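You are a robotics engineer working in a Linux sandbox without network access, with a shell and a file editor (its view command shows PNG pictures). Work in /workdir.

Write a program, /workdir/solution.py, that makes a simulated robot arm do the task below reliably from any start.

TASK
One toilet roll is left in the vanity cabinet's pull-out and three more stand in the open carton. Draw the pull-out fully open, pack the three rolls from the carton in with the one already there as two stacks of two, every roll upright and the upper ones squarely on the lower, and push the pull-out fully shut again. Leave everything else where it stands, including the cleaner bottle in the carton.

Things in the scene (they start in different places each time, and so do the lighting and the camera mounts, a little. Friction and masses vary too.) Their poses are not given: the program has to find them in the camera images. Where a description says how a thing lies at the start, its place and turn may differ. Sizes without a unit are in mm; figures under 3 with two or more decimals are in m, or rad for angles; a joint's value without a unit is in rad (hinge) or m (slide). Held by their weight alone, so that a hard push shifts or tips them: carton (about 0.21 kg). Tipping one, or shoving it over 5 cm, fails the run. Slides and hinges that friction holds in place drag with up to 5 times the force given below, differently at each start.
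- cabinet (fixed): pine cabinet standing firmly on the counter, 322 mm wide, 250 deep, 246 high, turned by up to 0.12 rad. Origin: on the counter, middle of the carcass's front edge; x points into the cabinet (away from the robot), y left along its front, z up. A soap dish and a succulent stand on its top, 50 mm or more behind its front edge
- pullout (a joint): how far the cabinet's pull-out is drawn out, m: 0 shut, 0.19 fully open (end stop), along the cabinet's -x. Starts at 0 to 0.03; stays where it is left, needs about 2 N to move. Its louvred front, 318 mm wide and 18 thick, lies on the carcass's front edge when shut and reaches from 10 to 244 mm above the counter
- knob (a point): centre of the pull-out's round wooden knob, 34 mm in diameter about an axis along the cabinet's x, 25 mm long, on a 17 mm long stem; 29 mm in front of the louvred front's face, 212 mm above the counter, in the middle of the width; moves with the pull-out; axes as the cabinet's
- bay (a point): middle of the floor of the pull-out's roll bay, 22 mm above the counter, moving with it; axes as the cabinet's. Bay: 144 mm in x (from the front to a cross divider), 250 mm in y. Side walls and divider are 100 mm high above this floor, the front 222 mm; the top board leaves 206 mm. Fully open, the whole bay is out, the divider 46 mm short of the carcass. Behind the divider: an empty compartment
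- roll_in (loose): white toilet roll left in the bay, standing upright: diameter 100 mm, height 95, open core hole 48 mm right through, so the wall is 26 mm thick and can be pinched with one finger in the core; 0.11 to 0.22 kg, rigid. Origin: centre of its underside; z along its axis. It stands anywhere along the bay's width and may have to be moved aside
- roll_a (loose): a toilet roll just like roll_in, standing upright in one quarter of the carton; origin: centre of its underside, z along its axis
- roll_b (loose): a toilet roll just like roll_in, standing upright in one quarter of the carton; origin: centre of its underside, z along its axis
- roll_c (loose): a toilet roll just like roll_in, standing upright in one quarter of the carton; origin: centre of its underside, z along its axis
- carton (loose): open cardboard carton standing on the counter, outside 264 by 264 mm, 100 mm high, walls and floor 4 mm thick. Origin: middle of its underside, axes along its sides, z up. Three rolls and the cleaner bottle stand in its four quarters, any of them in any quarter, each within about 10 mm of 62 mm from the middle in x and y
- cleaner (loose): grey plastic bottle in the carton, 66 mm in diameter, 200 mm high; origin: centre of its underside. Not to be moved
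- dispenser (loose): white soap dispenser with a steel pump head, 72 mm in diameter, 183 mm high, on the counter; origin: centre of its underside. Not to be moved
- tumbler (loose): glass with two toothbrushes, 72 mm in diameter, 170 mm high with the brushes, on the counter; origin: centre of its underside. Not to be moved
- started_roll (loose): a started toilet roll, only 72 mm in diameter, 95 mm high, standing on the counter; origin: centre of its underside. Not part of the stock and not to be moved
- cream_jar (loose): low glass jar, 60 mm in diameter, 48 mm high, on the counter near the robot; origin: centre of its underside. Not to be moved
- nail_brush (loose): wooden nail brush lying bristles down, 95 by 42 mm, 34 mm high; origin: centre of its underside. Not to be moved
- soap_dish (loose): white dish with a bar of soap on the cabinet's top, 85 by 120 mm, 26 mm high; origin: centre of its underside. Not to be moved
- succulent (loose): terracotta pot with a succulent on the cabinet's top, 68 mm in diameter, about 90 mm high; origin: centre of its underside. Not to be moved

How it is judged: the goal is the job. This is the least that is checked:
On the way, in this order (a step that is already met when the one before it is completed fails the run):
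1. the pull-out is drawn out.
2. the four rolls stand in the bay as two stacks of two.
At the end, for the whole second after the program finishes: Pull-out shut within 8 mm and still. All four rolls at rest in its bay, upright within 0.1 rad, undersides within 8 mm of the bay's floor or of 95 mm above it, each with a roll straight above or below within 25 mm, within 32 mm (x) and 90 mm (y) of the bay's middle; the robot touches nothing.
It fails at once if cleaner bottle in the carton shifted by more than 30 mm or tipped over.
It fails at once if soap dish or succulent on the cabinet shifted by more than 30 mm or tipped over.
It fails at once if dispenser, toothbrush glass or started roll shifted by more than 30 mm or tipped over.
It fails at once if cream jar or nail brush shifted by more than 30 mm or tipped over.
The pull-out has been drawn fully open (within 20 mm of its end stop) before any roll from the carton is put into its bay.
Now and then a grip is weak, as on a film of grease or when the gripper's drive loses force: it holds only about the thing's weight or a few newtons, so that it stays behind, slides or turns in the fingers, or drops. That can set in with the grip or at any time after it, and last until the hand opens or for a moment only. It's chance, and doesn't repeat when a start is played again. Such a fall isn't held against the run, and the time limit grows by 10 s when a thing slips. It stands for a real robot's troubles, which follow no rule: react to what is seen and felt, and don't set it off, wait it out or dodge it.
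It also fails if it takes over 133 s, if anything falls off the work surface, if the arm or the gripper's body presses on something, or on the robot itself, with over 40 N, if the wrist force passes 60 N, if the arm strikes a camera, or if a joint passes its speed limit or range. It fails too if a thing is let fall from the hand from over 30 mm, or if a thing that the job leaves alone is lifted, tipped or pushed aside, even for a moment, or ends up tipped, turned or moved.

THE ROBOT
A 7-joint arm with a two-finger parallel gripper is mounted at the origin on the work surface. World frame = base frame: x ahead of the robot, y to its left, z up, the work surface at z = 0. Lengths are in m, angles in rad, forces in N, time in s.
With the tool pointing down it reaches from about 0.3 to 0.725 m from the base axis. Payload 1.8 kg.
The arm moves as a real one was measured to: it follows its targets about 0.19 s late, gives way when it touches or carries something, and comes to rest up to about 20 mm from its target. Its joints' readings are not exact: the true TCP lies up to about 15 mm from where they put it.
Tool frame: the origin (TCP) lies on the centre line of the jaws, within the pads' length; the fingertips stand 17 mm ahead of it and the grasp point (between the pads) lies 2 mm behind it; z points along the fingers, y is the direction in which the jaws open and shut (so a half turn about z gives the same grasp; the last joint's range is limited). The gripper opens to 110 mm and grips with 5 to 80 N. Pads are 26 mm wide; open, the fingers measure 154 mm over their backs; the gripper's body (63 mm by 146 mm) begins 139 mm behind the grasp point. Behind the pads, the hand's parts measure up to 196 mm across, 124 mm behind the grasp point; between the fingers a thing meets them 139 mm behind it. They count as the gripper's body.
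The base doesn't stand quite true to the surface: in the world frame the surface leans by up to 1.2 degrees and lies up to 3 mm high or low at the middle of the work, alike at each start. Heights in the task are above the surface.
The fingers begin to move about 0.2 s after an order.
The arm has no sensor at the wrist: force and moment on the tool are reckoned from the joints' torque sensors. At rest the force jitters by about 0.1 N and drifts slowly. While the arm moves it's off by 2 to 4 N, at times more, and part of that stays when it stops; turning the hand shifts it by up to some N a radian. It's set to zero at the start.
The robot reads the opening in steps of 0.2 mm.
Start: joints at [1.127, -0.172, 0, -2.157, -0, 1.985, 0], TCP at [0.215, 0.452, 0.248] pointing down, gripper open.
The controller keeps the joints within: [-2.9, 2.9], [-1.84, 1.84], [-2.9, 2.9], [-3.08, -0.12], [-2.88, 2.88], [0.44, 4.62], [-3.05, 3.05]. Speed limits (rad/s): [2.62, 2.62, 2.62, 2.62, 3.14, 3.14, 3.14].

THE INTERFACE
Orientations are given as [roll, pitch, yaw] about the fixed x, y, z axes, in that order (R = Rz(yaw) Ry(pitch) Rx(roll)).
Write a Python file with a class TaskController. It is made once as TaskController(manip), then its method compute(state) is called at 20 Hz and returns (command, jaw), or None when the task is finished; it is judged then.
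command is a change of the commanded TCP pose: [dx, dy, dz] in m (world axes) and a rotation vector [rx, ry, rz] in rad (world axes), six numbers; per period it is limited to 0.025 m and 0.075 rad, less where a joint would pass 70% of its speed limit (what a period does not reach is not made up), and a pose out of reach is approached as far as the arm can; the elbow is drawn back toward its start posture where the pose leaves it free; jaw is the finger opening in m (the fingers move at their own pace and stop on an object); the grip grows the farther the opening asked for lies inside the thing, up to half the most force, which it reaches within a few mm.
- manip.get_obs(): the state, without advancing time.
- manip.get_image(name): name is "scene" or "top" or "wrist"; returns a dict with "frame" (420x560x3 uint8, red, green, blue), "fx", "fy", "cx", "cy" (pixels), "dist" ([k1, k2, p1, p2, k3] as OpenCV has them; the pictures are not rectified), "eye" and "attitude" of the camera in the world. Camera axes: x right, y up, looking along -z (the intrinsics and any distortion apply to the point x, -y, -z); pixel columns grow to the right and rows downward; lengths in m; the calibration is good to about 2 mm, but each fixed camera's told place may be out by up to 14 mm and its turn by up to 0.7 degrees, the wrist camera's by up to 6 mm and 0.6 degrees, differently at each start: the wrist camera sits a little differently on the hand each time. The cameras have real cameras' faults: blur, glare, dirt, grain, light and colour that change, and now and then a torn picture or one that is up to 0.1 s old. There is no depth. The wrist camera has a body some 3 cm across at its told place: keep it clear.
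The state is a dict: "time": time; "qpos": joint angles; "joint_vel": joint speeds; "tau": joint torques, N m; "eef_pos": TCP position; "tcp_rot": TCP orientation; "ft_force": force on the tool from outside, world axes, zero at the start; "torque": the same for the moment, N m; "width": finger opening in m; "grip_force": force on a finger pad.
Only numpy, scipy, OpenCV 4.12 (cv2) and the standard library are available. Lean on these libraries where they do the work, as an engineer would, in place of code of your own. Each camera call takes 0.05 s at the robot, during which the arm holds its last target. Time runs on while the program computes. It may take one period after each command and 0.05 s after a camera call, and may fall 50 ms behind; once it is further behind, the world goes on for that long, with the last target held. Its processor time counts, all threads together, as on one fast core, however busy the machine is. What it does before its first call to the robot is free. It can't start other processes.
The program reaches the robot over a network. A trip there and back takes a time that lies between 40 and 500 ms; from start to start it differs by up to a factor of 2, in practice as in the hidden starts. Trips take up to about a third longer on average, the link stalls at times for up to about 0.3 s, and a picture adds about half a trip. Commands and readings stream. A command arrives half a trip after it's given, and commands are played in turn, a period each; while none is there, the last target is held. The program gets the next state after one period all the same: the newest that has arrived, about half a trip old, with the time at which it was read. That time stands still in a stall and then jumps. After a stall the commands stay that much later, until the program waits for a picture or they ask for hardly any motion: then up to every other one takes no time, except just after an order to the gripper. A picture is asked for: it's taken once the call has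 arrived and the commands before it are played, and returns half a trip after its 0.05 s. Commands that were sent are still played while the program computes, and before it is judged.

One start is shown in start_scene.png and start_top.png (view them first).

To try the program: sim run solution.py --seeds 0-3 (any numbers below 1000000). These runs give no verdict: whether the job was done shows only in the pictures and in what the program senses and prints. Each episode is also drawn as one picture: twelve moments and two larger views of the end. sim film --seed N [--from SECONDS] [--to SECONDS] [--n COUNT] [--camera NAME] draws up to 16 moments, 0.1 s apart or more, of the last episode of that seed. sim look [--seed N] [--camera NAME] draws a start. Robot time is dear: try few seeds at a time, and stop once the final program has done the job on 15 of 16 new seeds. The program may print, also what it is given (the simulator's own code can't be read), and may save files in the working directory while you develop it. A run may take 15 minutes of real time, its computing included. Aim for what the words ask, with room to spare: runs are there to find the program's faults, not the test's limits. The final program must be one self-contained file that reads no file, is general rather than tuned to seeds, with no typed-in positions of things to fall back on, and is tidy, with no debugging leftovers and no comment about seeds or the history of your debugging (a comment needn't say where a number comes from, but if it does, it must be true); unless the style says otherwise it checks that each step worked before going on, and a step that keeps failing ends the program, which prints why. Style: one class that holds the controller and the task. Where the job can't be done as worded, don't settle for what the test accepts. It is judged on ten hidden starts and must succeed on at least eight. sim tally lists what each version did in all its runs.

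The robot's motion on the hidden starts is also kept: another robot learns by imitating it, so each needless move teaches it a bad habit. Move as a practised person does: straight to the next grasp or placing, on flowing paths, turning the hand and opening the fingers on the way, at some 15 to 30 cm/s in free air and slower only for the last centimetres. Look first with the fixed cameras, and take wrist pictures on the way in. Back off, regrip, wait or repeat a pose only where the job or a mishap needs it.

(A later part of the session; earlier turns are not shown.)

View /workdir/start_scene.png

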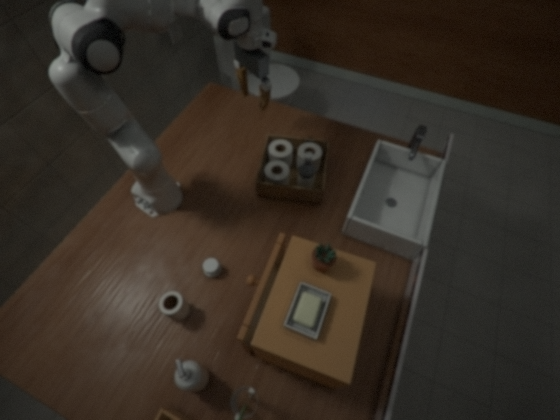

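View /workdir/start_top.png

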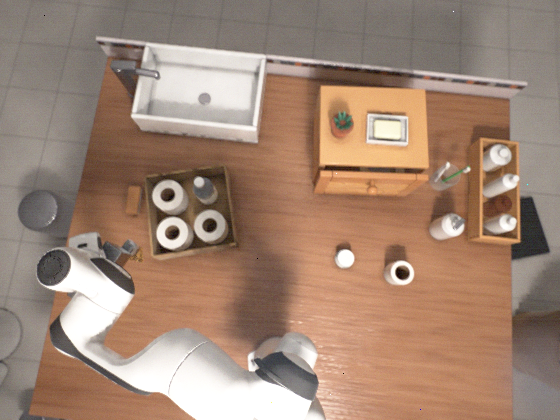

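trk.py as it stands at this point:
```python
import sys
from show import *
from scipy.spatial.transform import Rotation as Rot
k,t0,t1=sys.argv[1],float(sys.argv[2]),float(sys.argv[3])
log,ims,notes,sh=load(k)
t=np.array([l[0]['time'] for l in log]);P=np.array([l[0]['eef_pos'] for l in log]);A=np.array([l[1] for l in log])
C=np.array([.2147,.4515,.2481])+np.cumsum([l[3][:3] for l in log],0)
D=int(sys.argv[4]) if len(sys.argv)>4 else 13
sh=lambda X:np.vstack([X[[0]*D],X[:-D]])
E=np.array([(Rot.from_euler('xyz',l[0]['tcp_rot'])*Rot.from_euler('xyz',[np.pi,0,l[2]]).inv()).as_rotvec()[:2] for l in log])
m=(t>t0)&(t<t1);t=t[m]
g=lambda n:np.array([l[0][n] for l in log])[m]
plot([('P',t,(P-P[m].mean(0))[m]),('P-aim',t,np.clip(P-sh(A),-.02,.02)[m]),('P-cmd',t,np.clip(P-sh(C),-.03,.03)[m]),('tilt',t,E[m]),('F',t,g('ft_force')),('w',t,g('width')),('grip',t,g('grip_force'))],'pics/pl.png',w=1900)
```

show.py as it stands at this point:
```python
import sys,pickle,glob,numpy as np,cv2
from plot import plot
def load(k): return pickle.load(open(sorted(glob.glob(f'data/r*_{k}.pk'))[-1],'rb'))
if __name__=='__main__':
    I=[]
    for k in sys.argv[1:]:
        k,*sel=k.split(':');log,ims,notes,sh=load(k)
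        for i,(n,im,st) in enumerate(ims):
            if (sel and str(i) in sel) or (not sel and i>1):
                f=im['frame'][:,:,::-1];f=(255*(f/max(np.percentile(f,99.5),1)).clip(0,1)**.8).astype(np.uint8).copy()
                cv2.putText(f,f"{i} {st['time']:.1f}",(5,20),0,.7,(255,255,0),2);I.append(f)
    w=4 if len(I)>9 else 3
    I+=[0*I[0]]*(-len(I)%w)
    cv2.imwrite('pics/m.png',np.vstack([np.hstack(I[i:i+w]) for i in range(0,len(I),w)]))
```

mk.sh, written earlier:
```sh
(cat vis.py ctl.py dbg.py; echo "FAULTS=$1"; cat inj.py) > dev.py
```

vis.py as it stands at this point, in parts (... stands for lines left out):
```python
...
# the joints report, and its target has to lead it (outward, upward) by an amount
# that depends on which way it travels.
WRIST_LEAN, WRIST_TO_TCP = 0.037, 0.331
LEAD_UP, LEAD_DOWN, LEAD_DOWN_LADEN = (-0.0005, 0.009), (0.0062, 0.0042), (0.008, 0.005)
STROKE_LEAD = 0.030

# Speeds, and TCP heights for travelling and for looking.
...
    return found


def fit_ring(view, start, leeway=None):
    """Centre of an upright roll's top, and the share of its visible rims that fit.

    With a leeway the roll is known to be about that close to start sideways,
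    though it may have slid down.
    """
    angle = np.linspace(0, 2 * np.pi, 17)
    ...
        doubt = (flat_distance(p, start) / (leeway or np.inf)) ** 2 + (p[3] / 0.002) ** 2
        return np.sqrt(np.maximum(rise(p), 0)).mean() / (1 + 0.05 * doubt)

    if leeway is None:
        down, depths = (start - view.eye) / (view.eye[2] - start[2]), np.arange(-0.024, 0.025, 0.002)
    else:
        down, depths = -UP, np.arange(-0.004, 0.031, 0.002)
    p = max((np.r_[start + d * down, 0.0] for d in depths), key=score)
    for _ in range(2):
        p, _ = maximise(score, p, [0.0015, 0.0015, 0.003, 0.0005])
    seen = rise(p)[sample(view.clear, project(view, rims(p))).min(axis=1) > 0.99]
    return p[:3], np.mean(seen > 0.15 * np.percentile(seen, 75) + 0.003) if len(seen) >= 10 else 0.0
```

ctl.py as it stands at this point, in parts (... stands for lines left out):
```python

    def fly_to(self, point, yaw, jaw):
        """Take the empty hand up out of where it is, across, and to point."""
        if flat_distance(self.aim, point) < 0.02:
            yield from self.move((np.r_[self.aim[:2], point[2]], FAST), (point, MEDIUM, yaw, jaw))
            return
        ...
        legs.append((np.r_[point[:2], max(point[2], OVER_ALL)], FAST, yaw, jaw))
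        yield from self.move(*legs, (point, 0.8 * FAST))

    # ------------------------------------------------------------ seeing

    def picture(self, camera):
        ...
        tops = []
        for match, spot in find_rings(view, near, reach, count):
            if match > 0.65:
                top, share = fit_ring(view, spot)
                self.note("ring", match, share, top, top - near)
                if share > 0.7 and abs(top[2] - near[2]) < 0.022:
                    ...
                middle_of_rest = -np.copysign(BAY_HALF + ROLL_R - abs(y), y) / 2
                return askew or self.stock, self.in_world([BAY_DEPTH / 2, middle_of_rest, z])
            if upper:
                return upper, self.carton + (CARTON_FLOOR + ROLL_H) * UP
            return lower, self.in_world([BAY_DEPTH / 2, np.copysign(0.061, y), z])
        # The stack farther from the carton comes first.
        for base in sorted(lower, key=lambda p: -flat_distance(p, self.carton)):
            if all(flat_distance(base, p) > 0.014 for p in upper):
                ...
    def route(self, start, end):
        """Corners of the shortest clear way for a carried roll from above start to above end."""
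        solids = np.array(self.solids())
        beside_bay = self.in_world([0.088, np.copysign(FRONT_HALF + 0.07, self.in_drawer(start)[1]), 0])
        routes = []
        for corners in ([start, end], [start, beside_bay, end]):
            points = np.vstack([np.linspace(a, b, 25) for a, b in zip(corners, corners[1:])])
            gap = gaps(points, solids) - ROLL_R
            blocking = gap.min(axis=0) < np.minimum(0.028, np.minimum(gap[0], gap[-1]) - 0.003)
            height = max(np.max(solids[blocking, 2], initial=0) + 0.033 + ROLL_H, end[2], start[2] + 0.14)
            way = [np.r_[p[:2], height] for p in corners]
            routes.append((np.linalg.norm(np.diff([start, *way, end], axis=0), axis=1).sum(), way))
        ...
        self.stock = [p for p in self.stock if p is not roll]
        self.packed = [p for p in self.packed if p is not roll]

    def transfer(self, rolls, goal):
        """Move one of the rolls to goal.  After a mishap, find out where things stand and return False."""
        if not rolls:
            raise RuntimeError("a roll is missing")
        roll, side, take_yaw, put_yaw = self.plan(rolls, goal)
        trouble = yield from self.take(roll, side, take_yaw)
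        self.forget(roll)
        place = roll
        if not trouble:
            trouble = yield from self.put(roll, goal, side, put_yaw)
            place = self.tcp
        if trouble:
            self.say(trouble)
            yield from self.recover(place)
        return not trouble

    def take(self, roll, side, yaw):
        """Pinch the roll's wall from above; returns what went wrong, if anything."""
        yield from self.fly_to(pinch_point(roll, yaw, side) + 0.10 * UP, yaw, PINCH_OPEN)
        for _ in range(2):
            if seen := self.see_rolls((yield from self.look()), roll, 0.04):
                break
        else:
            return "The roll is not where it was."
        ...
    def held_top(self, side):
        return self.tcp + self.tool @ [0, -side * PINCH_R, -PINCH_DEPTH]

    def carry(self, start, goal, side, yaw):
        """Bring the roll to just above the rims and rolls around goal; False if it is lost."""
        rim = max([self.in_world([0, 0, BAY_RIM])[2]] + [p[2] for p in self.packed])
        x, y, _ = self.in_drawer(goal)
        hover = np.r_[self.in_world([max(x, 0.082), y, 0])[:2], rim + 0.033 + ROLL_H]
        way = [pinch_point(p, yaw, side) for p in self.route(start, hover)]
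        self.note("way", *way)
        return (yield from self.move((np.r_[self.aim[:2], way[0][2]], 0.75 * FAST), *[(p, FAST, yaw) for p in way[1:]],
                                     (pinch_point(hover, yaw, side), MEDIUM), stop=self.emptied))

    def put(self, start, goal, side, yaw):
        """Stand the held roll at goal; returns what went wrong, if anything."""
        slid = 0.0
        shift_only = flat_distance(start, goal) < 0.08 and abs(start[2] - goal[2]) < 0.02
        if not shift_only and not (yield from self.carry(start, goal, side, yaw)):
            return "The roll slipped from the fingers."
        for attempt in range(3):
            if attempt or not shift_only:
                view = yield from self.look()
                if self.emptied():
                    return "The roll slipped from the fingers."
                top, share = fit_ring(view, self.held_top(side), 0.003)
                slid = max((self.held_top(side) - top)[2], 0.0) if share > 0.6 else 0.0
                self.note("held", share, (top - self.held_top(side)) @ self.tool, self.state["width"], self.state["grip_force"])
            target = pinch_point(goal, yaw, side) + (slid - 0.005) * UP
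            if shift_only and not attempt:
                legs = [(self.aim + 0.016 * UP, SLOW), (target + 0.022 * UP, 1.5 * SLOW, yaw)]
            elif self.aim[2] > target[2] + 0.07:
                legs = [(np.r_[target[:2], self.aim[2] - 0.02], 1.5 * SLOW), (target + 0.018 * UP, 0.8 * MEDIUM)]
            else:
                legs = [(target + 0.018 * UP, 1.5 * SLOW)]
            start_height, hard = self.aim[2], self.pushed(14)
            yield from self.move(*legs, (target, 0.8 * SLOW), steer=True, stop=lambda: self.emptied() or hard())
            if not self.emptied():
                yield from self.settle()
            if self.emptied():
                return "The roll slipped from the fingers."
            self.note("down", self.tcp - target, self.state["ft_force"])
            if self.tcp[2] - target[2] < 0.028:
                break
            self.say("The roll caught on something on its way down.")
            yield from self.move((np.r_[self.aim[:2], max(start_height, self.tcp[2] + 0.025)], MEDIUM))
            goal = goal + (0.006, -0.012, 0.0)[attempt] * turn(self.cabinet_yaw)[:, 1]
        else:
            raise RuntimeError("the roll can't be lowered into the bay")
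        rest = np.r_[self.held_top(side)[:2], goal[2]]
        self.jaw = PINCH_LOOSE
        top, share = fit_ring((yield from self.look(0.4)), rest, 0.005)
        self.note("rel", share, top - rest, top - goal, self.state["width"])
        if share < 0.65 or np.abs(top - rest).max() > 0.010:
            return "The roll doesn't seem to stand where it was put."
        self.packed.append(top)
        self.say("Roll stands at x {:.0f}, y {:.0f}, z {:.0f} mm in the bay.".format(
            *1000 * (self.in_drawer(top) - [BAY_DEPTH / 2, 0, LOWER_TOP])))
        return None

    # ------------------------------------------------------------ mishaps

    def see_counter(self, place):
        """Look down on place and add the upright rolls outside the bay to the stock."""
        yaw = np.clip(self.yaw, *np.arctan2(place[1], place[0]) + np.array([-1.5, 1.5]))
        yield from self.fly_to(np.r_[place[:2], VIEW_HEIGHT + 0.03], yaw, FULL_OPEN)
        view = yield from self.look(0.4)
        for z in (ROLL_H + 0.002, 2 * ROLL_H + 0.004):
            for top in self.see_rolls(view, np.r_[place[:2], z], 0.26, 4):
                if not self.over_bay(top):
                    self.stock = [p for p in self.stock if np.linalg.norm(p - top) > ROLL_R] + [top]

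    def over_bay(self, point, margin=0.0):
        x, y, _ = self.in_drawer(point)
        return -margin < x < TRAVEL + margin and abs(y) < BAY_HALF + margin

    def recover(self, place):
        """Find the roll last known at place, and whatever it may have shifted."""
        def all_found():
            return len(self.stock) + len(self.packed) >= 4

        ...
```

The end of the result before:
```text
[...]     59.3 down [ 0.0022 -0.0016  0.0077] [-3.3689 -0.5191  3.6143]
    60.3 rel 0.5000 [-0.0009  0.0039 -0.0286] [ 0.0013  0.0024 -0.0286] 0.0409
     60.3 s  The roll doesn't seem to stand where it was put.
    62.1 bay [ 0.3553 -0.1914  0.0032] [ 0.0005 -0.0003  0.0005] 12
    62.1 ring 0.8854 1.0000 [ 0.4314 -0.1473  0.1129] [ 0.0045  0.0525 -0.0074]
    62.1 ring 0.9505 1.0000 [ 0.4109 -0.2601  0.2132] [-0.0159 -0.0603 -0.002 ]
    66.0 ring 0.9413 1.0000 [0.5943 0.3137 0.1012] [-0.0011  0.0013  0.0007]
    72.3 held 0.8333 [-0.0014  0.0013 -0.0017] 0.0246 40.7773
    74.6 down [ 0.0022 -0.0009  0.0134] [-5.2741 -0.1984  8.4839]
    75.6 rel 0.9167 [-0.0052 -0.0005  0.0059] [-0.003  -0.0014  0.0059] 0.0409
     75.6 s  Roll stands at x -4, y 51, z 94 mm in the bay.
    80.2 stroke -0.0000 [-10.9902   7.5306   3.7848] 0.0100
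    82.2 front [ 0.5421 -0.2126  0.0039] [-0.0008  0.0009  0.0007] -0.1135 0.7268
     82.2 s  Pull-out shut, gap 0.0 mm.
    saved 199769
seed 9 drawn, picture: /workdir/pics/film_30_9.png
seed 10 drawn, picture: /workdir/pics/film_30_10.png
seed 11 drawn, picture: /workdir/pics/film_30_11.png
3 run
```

```bash
cd /workdir; python3 trk.py 199769 43 62; python3 show.py 199769:9:10:11:12:13:14:15:16:17; cat > fitp.py <<'E'
from show import *
from scipy.optimize import least_squares
np.set_printoptions(precision=4,suppress=True,linewidth=170)
def ik(p):
    r=np.hypot(p[:,0],p[:,1])-.088;z=p[:,2]+.3313-.333;D=np.hypot(r,z);a,b=np.hypot(.316,.0825),np.hypot(.384,.0825)
    up=np.arctan2(z,r)+np.arccos((a*a+D*D-b*b)/(2*a*D));el=np.c_[a*np.cos(up),a*np.sin(up)];fo=np.arctan2(z-el[:,1],r-el[:,0])
    q=np.c_[up,fo-up,-fo];T=np.c_[r+.088,z-.3313]
    arms=np.stack([T,T-el,T-np.c_[r,z]],1);J=np.stack([-arms[...,1],arms[...,0]],1)
    return q,J
R=[]
for f in sorted(glob.glob('data/r*.pk'))[2:]:
    log,ims,notes,sh=pickle.load(open(f,'rb'))
    if len(log)<500: continue
    t=np.array([l[0]['time'] for l in log]);P=np.array([l[0]['eef_pos'] for l in log]);C=np.array([.2147,.4515,.2481])+np.cumsum([l[3][:3] for l in log],0)
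    S=[]
    for x in ims[2:]:
        i=np.searchsorted(t,x[2]['time']-1e-6)-1
        if abs(x[2]['width']-.0409)>.001: S.append((i,x[2]['eef_pos'],x[2]['grip_force']>5,1,'look'))
    for tn,n in notes:
        if n.split()[0] in('down','took','knob'):
            i=np.searchsorted(t,tn-1e-6);S.append((i-1,P[i],n[0]=='d',n[0]!='d',n[:4]))
    R.append((C,*ik(C),S))
def res(x,det=False):
    out=[];lab=[]
    for C,q,J,S in R:
        s=np.zeros(3);st=[]
        for d in np.diff(q,axis=0,prepend=q[:1]): s=np.clip(s+d/np.abs(x[9:12]),-1,1);st.append(s)
        for i,p,load,zok,n in S:
            e=np.array([np.hypot(*p[:2])-np.hypot(*C[i,:2]),p[2]-C[i,2]])
            m=J[i]@(-x[:3]*st[i])+x[3:5]+load*x[5:7]+(np.hypot(*p[:2])-.55)*x[7:9]
            out.append((e-m)*[1,zok]);lab.append(n)
    return (np.array(out),np.array(lab)) if det else np.ravel(out)
x=least_squares(res,[.005,.005,.01,0,-.006,0,0,0,0,.01,.01,.01],loss='soft_l1',f_scale=.002,x_scale=.005,max_nfev=25).x;print(x)
o,l=res(x,1)
for n in set(l): print(n,(l==n).sum(),o[l==n].mean(0)*1e3,o[l==n].std(0)*1e3,abs(o[l==n]).max(0)*1e3)
E
python3 fitp.py
```

View /workdir/pics/pl.png

View /workdir/pics/m.png

```text
[-0.0017  0.0055  0.0114 -0.0044 -0.0067 -0.0005 -0.0039  0.0092 -0.0058  0.0692  0.0356  0.0308]
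knob 14 [0.4801 1.5877] [0.7001 0.3338] [1.7016 1.9705]
look 119 [ 0.5211 -1.0969] [1.8143 1.8007] [7.0425 4.6347]
down 38 [-0.285  0.   ] [2.0172 0.    ] [6.362 0.   ]
took 43 [-1.0395  2.3101] [0.4499 0.3552] [2.5475 3.9866]
```

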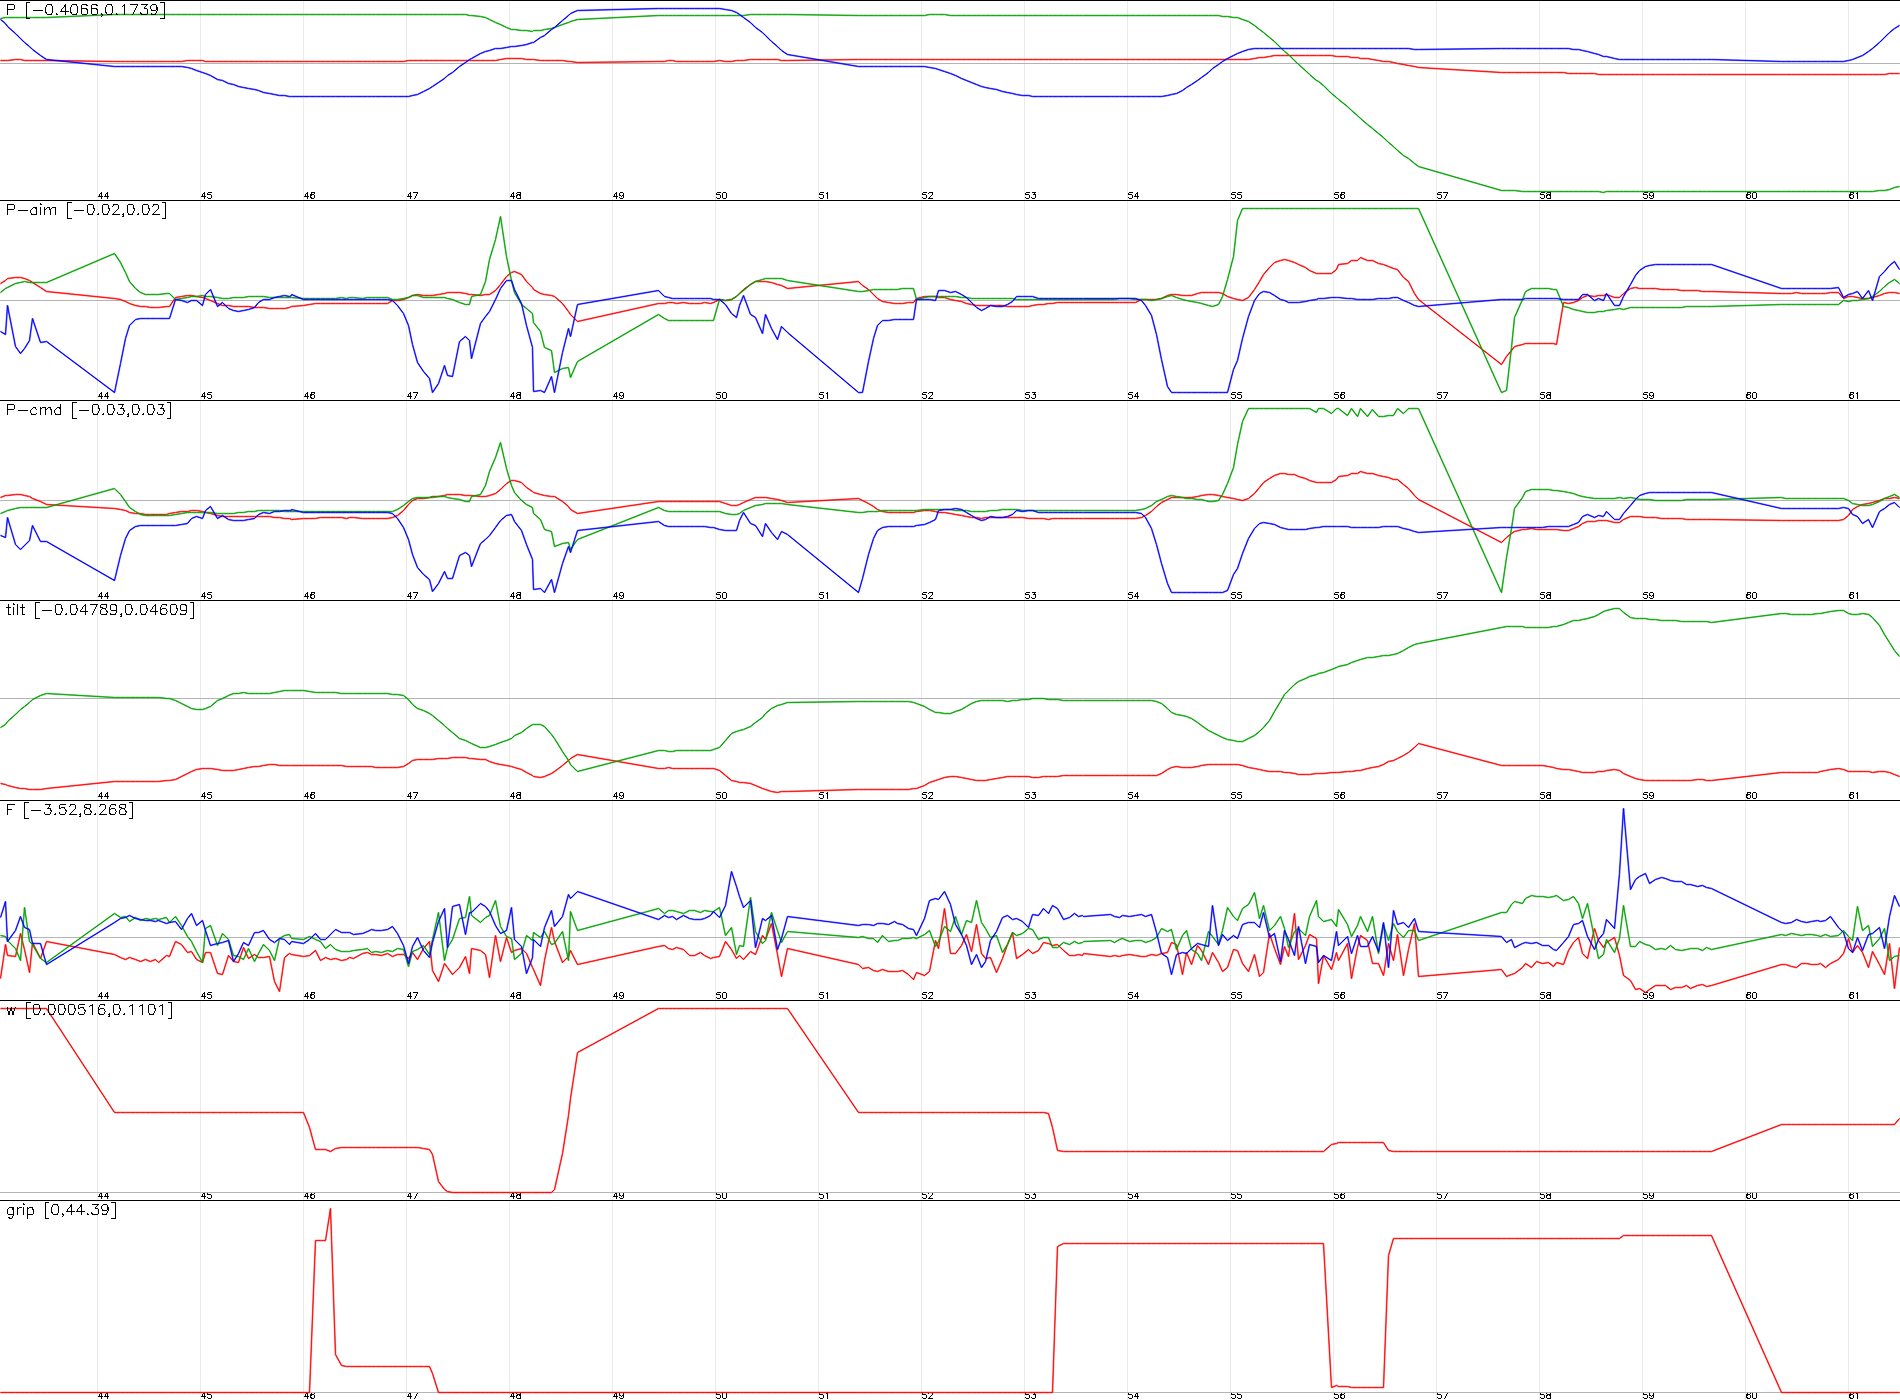

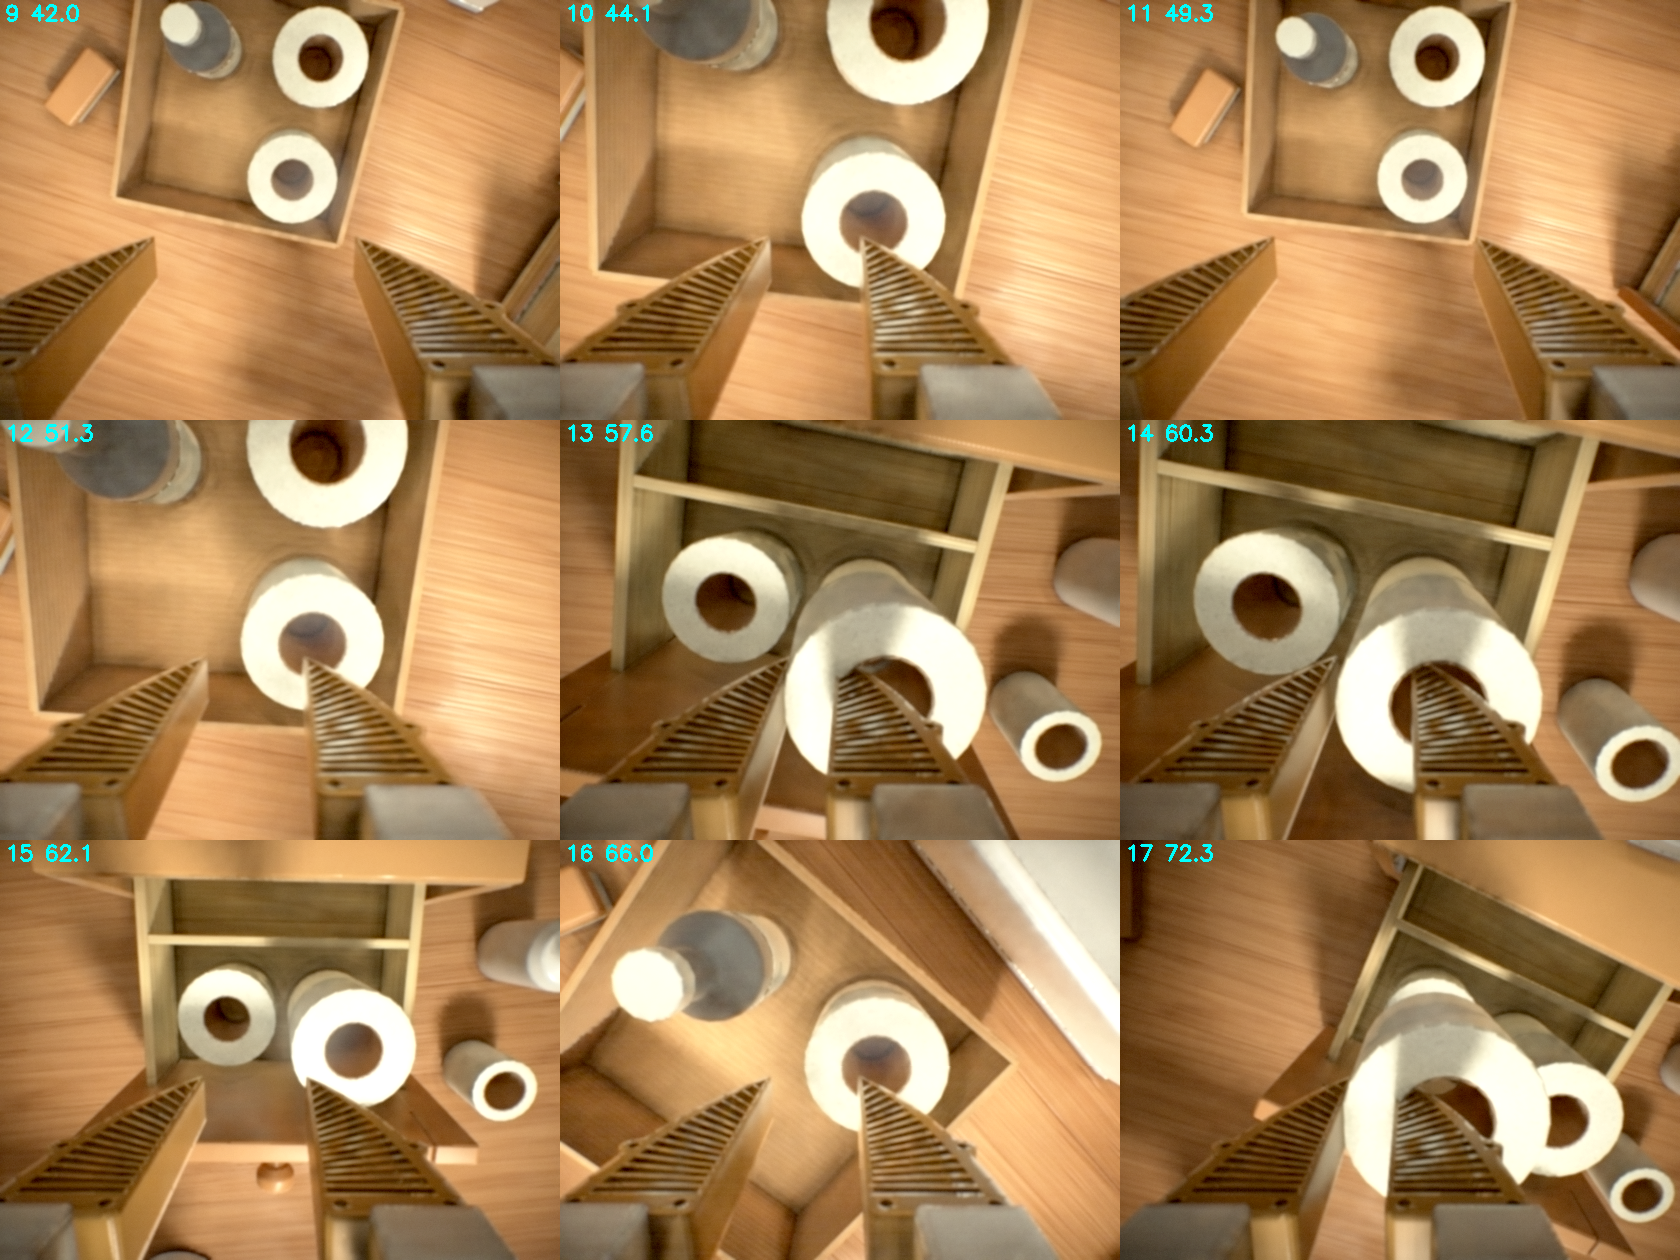

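```bash
cd /workdir; python3 - <<'E'
s=open('vis.py').read()
s=s.replace("(0.008, 0.005)\nSTROKE","(0.007, 0.005)\nSTROKE")
s=s.replace("def fit_ring(view, start, leeway=None):","def fit_ring(view, start, depths, leeway=None):")
s=s.replace('''    With a leeway the roll is known to be about that close to start sideways,
    though it may have slid down.''','''    The top is sought from depths[0] to depths[1] below start.  With a leeway
    the roll is known to be about that close to start sideways.''')
a=s.index("    if leeway is None:");b=s.index("    for _ in range(2):\n        p, _ = maximise(score, p")
s=s[:a]+'''    down = -UP if leeway else (start - view.eye) / (view.eye[2] - start[2])
    p = max((np.r_[start + d * down, 0.0] for d in np.arange(*depths, 0.002)), key=score)
'''+s[b:]
open('vis.py','w').write(s)
c=open('ctl.py').read()
c=c.replace("fit_ring(view, spot)","fit_ring(view, spot, (-0.024, 0.025))")
a=c.index("        if flat_distance(self.aim, point) < 0.02:");b=c.index("    # ------------------------------------------------------------ seeing")
c=c[:a]+'''        height = OVER_ALL if flat_distance(self.aim, point) > 0.07 else min(self.aim[2], OVER_ALL)
        over = np.r_[point[:2], max(point[2], height)]
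        rise = [(np.r_[self.aim[:2], min(over[2], OVER_ALL)], FAST)] if self.aim[2] < min(over[2], OVER_ALL) else []
        yield from self.move(*rise, (over, FAST, yaw, jaw), (point, 0.8 * FAST))

'''+c[b:]
c=c.replace('''            if upper:
                return upper, self.carton + (CARTON_FLOOR + ROLL_H) * UP
''','''            if upper:
                raise RuntimeError("a roll has fallen onto one that has yet to be moved aside")
''')
a=c.index("    def transfer");b=c.index("    def take")
c=c[:a]+'''    def transfer(self, rolls, goal):
        """Move one of the rolls to goal.  After a mishap, find out where things stand and return False."""
        if not rolls:
            raise RuntimeError("a roll is missing")
        roll, side, take_yaw, put_yaw = self.plan(rolls, goal)
        trouble = yield from self.take(roll, side, take_yaw)
        self.forget(roll)
        if trouble:
            self.say(trouble)
            yield from self.recover(roll)
            return False
        trouble = yield from self.put(roll, goal, side, put_yaw)
        if trouble:
            self.say(trouble)
            place = self.held_top(side)
            if self.emptied() and not self.over_bay(roll) and np.linalg.norm(place - roll) < 0.07:
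                self.stock.append(roll)  # it stayed behind
            else:
                yield from self.recover(place)
        return not trouble

'''+c[b:]
a=c.index("    def carry");b=c.index("    # ------------------------------------------------------------ mishaps")
c=c[:a]+'''    def carry(self, start, goal, side, yaw):
        """Bring the roll to just above the rims and rolls around goal; False if it is lost."""
        rim = max([self.in_world([0, 0, BAY_RIM])[2]] + [p[2] for p in self.packed])
        hover = np.r_[goal[:2], rim + 0.033 + ROLL_H]
        if self.over_bay(goal):
            hover += max(0.075 - self.in_drawer(goal)[0], 0.0) * turn(self.cabinet_yaw)[:, 0]
        way = [pinch_point(p, yaw, side) for p in self.route(start, hover)]
        self.note("way", *way)
        legs = [(np.r_[self.aim[:2], way[0][2]], 0.75 * FAST), *[(p, FAST, yaw) for p in way[1:]],
                (pinch_point(hover, yaw, side), MEDIUM)]
        return (yield from self.move(*legs, stop=self.emptied))

    def lower(self, target, *approach):
        """Press the roll lightly down with the TCP bound for target; False if it stops well above."""
        legs, hard = list(approach), self.pushed(14)
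        if not approach and self.aim[2] > target[2] + 0.07:
            legs = [(np.r_[target[:2], self.aim[2] - 0.02], 1.5 * SLOW), (target + 0.018 * UP, 0.8 * MEDIUM)]
        elif not approach:
            legs = [(target + 0.018 * UP, 1.5 * SLOW)]
        yield from self.move(*legs, (target, 0.8 * SLOW), steer=True, stop=lambda: self.emptied() or hard())
        if not self.emptied():
            yield from self.settle()
        self.note("down", self.tcp - target, self.state["ft_force"])
        return not self.emptied() and self.tcp[2] - target[2] < 0.030

    def set_down(self, goal, side, yaw):
        """Check how the roll hangs and lower it to goal; False if it is lost or keeps catching."""
        for sidestep in (0.0, 0.006, -0.006):
            view = yield from self.look()
            if self.emptied():
                return False
            top, share = fit_ring(view, self.held_top(side), (-0.004, 0.030), 0.003)
            slid = (self.held_top(side) - top)[2]
            self.note("held", share, (top - self.held_top(side)) @ self.tool, self.state["width"], self.state["grip_force"])
            # Allow for only half of a slide: the arm gives way for the rest, and a misreading drops nothing.
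            height = slid / 2 if share > 0.7 and slid > 0.008 else 0.0
            hover = self.aim[2]
            target = pinch_point(goal, yaw, side) + turn(self.cabinet_yaw) @ [0, sidestep, height - PRESS]
            if (yield from self.lower(target)):
                return True
            if self.emptied():
                return False
            self.say("The roll caught on something on its way down.")
            yield from self.move((np.r_[self.aim[:2], max(hover, self.tcp[2] + 0.025)], MEDIUM))
        return False

    def put(self, start, goal, side, yaw):
        """Stand the held roll at goal; returns what went wrong, if anything."""
        take_yaw = self.yaw
        if flat_distance(start, goal) < 0.08 and abs(start[2] - goal[2]) < 0.02:
            target = pinch_point(goal, yaw, side) - PRESS * UP
            down = yield from self.lower(target, (self.aim + 0.016 * UP, SLOW), (target + 0.022 * UP, 1.5 * SLOW, yaw))
        else:
            down = (yield from self.carry(start, goal, side, yaw)) and (yield from self.set_down(goal, side, yaw))
        if not down and not self.emptied() and not self.over_bay(start):
            self.say("Standing the roll back where it came from, to grip it anew.")
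            hanging, goal = self.aim + (start - pinch_point(start, yaw, side)), start
            down = ((yield from self.carry(hanging, goal, side, take_yaw))
                    and (yield from self.set_down(goal, side, take_yaw)))
        if self.emptied():
            return "The roll slipped from the fingers."
        if not down:
            raise RuntimeError("the roll can't be set down")
        rest = np.r_[self.held_top(side)[:2], goal[2]]
        self.jaw = PINCH_LOOSE
        top, share = fit_ring((yield from self.look(0.4)), rest, (-0.008, 0.009), 0.005)
        self.note("rel", share, top - rest, top - goal, self.state["width"])
        if share < 0.65 or np.abs(top - rest).max() > 0.010 or not self.over_bay(top):
            return "The roll isn't seen standing in its place in the bay."
        self.packed.append(top)
        x, y, z = 1000 * (self.in_drawer(top) - [BAY_DEPTH / 2, 0, LOWER_TOP])
        self.say(f"Roll stands at x {x:.0f}, y {y:.0f}, z {z:.0f} mm from the middle of the bay's floor.")
        return None

'''+c[b:]
c=c.replace("max(np.max(solids[blocking, 2], initial=0) + 0.033 + ROLL_H, end[2], start[2] + 0.14)","max(np.max(solids[blocking, 2], initial=0) + 0.033 + ROLL_H, end[2], start[2])")
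c=c.replace("self.in_drawer(start)[1]), 0])","self.in_drawer(self.carton)[1]), 0])")
open('ctl.py','w').write(c)
s=open('vis.py').read().replace("STROKE_LEAD = 0.030","STROKE_LEAD, PRESS = 0.030, 0.005");open('vis.py','w').write(s)
E
sh mk.sh "[(3,1.9,2.4,.040)]"; sim run dev.py --seeds 12-15 | grep -v -E ' (way|plan|took|grip|shift|front|knob|gap|stroke) '
```

```text
seed 12: ran (65.34 s, 0.69 s of it while the program computed)
  peaks (forces smoothed over 0.04 s; joint_speed as a share of its limit): {'wrist_N': 13.86, 'joint_speed': 0.33}
  printed:
    11.7 bay [ 0.4259 -0.1802  0.0049] [ 0.0001  0.001  -0.0005] 12
    11.7 ring 0.9176 1.0000 [ 0.4935 -0.1609  0.1213] [-0.0043  0.0249 -0.0005]
     11.7 s  Pull-out drawn out 190 mm.
    13.5 ring 0.8804 0.9583 [ 0.4928 -0.1608  0.1215] [-0.0006  0.      0.0002]
    17.3 down [-0.0043 -0.002   0.0055] [-2.7451  1.4124  0.4233]
    18.1 rel 0.8235 [ 0.0004 -0.0006  0.0022] [-0.004  -0.0027  0.0022] 0.0409
     18.1 s  Roll stands at x -4, y 58, z 2 mm from the middle of the bay's floor.
    21.9 ring 0.9270 1.0000 [0.4826 0.241  0.1017] [-0.0014  0.0104  0.0029]
    INJECT 3 1.9
     27.4 s  The roll slipped from the fingers.
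    29.1 bay [ 0.4261 -0.1802  0.0043] [ 0.0002  0.0001 -0.0006] 12
    29.1 ring 0.9603 1.0000 [ 0.5041 -0.2619  0.1155] [ 0.0062 -0.0761 -0.0057]
    29.1 ring 0.9228 0.9677 [ 0.498  -0.1288  0.122 ] [0.0001 0.0569 0.0007]
    32.6 ring 0.9269 0.9167 [0.6003 0.3512 0.1046] [0.0014 0.0004 0.0029]
     35.5 s  The roll slipped from the fingers.
    36.8 ring 0.9346 0.9583 [0.6027 0.3488 0.1051] [ 0.0024 -0.0024  0.0005]
    42.8 held 1.0000 [0.0003 0.0029 0.0028] 0.0246 37.4619
    44.3 down [-0.001  -0.0001  0.0137] [-5.2285  3.9088  9.38  ]
    45.1 rel 0.9333 [-0.0024 -0.0003  0.0089] [-0.0026 -0.0006  0.0089] 0.0409
     45.1 s  Roll stands at x 10, y -76, z 98 mm from the middle of the bay's floor.
    49.0 ring 0.9605 1.0000 [0.5955 0.2238 0.1021] [ 0.003  -0.0017  0.0004]
    54.5 held 1.0000 [ 0.0018  0.0032 -0.0017] 0.0246 39.4468
    56.7 down [ 0.0011 -0.0007  0.002 ] [-2.766   3.3332  1.2882]
    57.5 rel 1.0000 [-0.0019  0.0004  0.0006] [-0.0007 -0.0002  0.0006] 0.0409
     57.5 s  Roll stands at x -5, y 56, z 96 mm from the middle of the bay's floor.
    saved 211580
seed 13: ran (75.39 s, 0.9 s of it while the program computed)
  peaks (forces smoothed over 0.04 s; joint_speed as a share of its limit): {'wrist_N': 15.18, 'joint_speed': 0.38}
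  printed:
    11.6 bay [ 0.445  -0.0615  0.0043] [ 0.0015  0.0004 -0.002 ] 12
    11.6 ring 0.9213 1.0000 [ 0.508  -0.0482  0.1186] [-0.0089  0.017  -0.0027]
     11.6 s  Pull-out drawn out 187 mm.
    13.3 ring 0.9069 1.0000 [ 0.5058 -0.0469  0.1205] [-0.0022  0.0013  0.0019]
    17.3 down [-0.0034 -0.0035  0.0074] [3.2389 4.2245 2.3225]
    18.1 rel 0.9333 [ 0.0006 -0.0008  0.0057] [-0.0031 -0.0043  0.0057] 0.0409
     18.1 s  Roll stands at x -3, y 57, z 3 mm from the middle of the bay's floor.
    22.1 ring 0.8896 1.0000 [0.4079 0.3347 0.0999] [-0.0124  0.0006  0.0011]
    INJECT 3 1.9
     27.3 s  The roll slipped from the fingers.
    29.1 bay [ 0.4451 -0.0616  0.0041] [ 0.0001 -0.0001 -0.0002] 12
    29.1 ring 0.9260 1.0000 [ 0.5181 -0.0094  0.117 ] [ 0.0011  0.0558 -0.0042]
    30.8 ring 0.8990 1.0000 [0.6052 0.1782 0.0948] [ 0.0626  0.1525 -0.0022]
    30.8 ring 0.8159 1.0000 [ 0.5189 -0.0102  0.117 ] [-0.0236 -0.0359  0.02  ]
    33.2 ring 0.8526 0.9091 [0.6046 0.1754 0.0993] [-0.0005 -0.0028  0.0045]
    38.4 held 0.6154 [0.0004 0.     0.0099] 0.0258 46.2273
    40.5 down [ 0.0002 -0.0011  0.0084] [4.7347 1.1876 6.7287]
    41.5 rel 1.0000 [ 0.0002 -0.0024  0.0059] [ 0.0007 -0.0034  0.0059] 0.0409
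     41.5 s  Roll stands at x 1, y -63, z 2 mm from the middle of the bay's floor.
    45.6 ring 0.9070 1.0000 [0.5196 0.4489 0.1012] [0.0019 0.0014 0.0013]
    52.2 held 0.8333 [-0.0008  0.0003 -0.0049] 0.0263 40.7297
    53.6 down [ 0.0013 -0.0002  0.0034] [2.8159 3.8952 3.0098]
    54.4 rel 0.9333 [-0.003  -0.0005  0.0011] [-0.001  -0.0007  0.0011] 0.0409
     54.4 s  Roll stands at x -0, y -64, z 98 mm from the middle of the bay's floor.
    58.5 ring 0.9048 1.0000 [0.4109 0.4429 0.1   ] [-0.0012  0.0006  0.0001]
    64.4 held 0.7143 [0.0015 0.0001 0.0087] 0.0258 42.4663
    66.5 down [ 0.0023 -0.0006  0.0034] [5.098  4.9386 1.9265]
    67.5 rel 1.0000 [-0.0029  0.0005  0.0064] [-0.0005  0.0002  0.0064] 0.0409
     67.5 s  Roll stands at x -2, y 56, z 97 mm from the middle of the bay's floor.
    saved 232117
seed 14: ran (32.02 s, 0.53 s of it while the program computed)
  peaks (forces smoothed over 0.04 s; joint_speed as a share of its limit): {'wrist_N': 12.31, 'joint_speed': 0.35}
  printed:
    11.7 bay [ 0.4826 -0.1744  0.006 ] [ 0.0012  0.0012 -0.0011] 12
    11.7 ring 0.9307 1.0000 [ 0.5556 -0.1296  0.1224] [ 0.0013  0.0384 -0.0006]
     11.7 s  Pull-out drawn out 189 mm.
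    13.4 ring 0.9015 1.0000 [ 0.5544 -0.1299  0.1222] [-0.0012 -0.0004 -0.0002]
    17.1 down [-0.0017 -0.0014  0.0047] [-0.6214  0.0647  1.4261]
    17.9 rel 0.9333 [0.0005 0.0002 0.0026] [-0.0014 -0.0013  0.0026] 0.0409
     17.9 s  Roll stands at x -2, y 60, z 2 mm from the middle of the bay's floor.
    21.4 ring 0.9401 1.0000 [0.4803 0.1611 0.0999] [ 0.008  -0.0044  0.0011]
    INJECT 3 1.9
     26.4 s  The roll slipped from the fingers.
    28.2 bay [ 0.4831 -0.1745  0.0056] [ 0.0004 -0.0001 -0.0004] 12
    28.2 ring 0.9028 1.0000 [ 0.5474 -0.1076  0.1204] [-0.0073  0.0604 -0.0022]
    29.8 ring 0.8073 1.0000 [ 0.5483 -0.108   0.1212] [-0.0023 -0.006   0.0242]
     30.6 s  Stopped: a roll was lost and isn't seen standing anywhere
    saved 227236
seed 15: ran (78.02 s, 0.61 s of it while the program computed)
  peaks (forces smoothed over 0.04 s; joint_speed as a share of its limit): {'wrist_N': 12.88, 'joint_speed': 0.35}
  printed:
    12.7 bay [ 0.4673 -0.1623  0.0052] [ 0.0006  0.0008 -0.0011] 12
    12.7 ring 0.8393 0.9688 [ 0.542  -0.1388  0.1228] [0.0031 0.0313 0.0007]
     12.7 s  Pull-out drawn out 190 mm.
    14.6 ring 0.7866 0.8750 [ 0.5422 -0.1387  0.1217] [ 0.0002  0.0002 -0.0011]
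    18.4 down [-0.0028 -0.0011  0.0039] [-0.6806 -1.9854  4.3238]
    19.4 rel 0.8125 [ 0.0022 -0.0003  0.0009] [-0.0007 -0.0014  0.0009] 0.0409
     19.4 s  Roll stands at x -1, y 60, z 2 mm from the middle of the bay's floor.
    23.2 ring 0.8757 0.9167 [0.424  0.2208 0.1019] [0.0011 0.0051 0.0031]
     26.2 s  The roll slipped from the fingers.
    27.8 ring 0.9002 1.0000 [0.4196 0.2105 0.101 ] [-0.0044 -0.0103 -0.0009]
    34.5 held 0.8462 [ 0.0017 -0.0005  0.0011] 0.0246 37.2984
    36.6 down [-0.0009  0.0001  0.0044] [-4.3933 -2.9895  7.7827]
    37.6 rel 1.0000 [ 0.0009 -0.0018 -0.0016] [ 0.0006 -0.0019 -0.0016] 0.0409
     37.6 s  Roll stands at x 1, y -60, z -0 mm from the middle of the bay's floor.
    42.0 ring 0.8776 0.9583 [0.51   0.3647 0.1033] [ 0.0006 -0.001   0.0014]
     45.1 s  The roll slipped from the fingers.
    46.7 ring 0.8813 0.9130 [0.5133 0.3618 0.1036] [ 0.0032 -0.0029  0.0003]
    53.6 held 0.8333 [ 0.0019 -0.0003 -0.0007] 0.0244 38.6477
    55.1 down [ 0.0019 -0.0011  0.0075] [-2.2036 -1.9432  7.8865]
    56.0 rel 0.8571 [-0.0017  0.001   0.0019] [ 0.0007 -0.0002  0.0019] 0.0409
     56.0 s  Roll stands at x 2, y -60, z 97 mm from the middle of the bay's floor.
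    60.2 ring 0.8484 0.8696 [0.3855 0.3371 0.1007] [-0.0019  0.0007 -0.0013]
    66.5 held 0.2857 [-0.0002  0.0007  0.0142] 0.0246 42.3687
    68.7 down [ 0.0021 -0.      0.0036] [-2.4897 -3.4108  5.0273]
    69.8 rel 0.8750 [ 0.0001 -0.0013 -0.0006] [ 0.0027 -0.0014 -0.0006] 0.0409
     69.8 s  Roll stands at x 2, y 58, z 96 mm from the middle of the bay's floor.
    saved 208997
seed 12 drawn, picture: /workdir/pics/film_34_12.png
seed 13 drawn, picture: /workdir/pics/film_34_13.png
seed 14 drawn, picture: /workdir/pics/film_34_14.png
seed 15 drawn, picture: /workdir/pics/film_34_15.png
4 run
```

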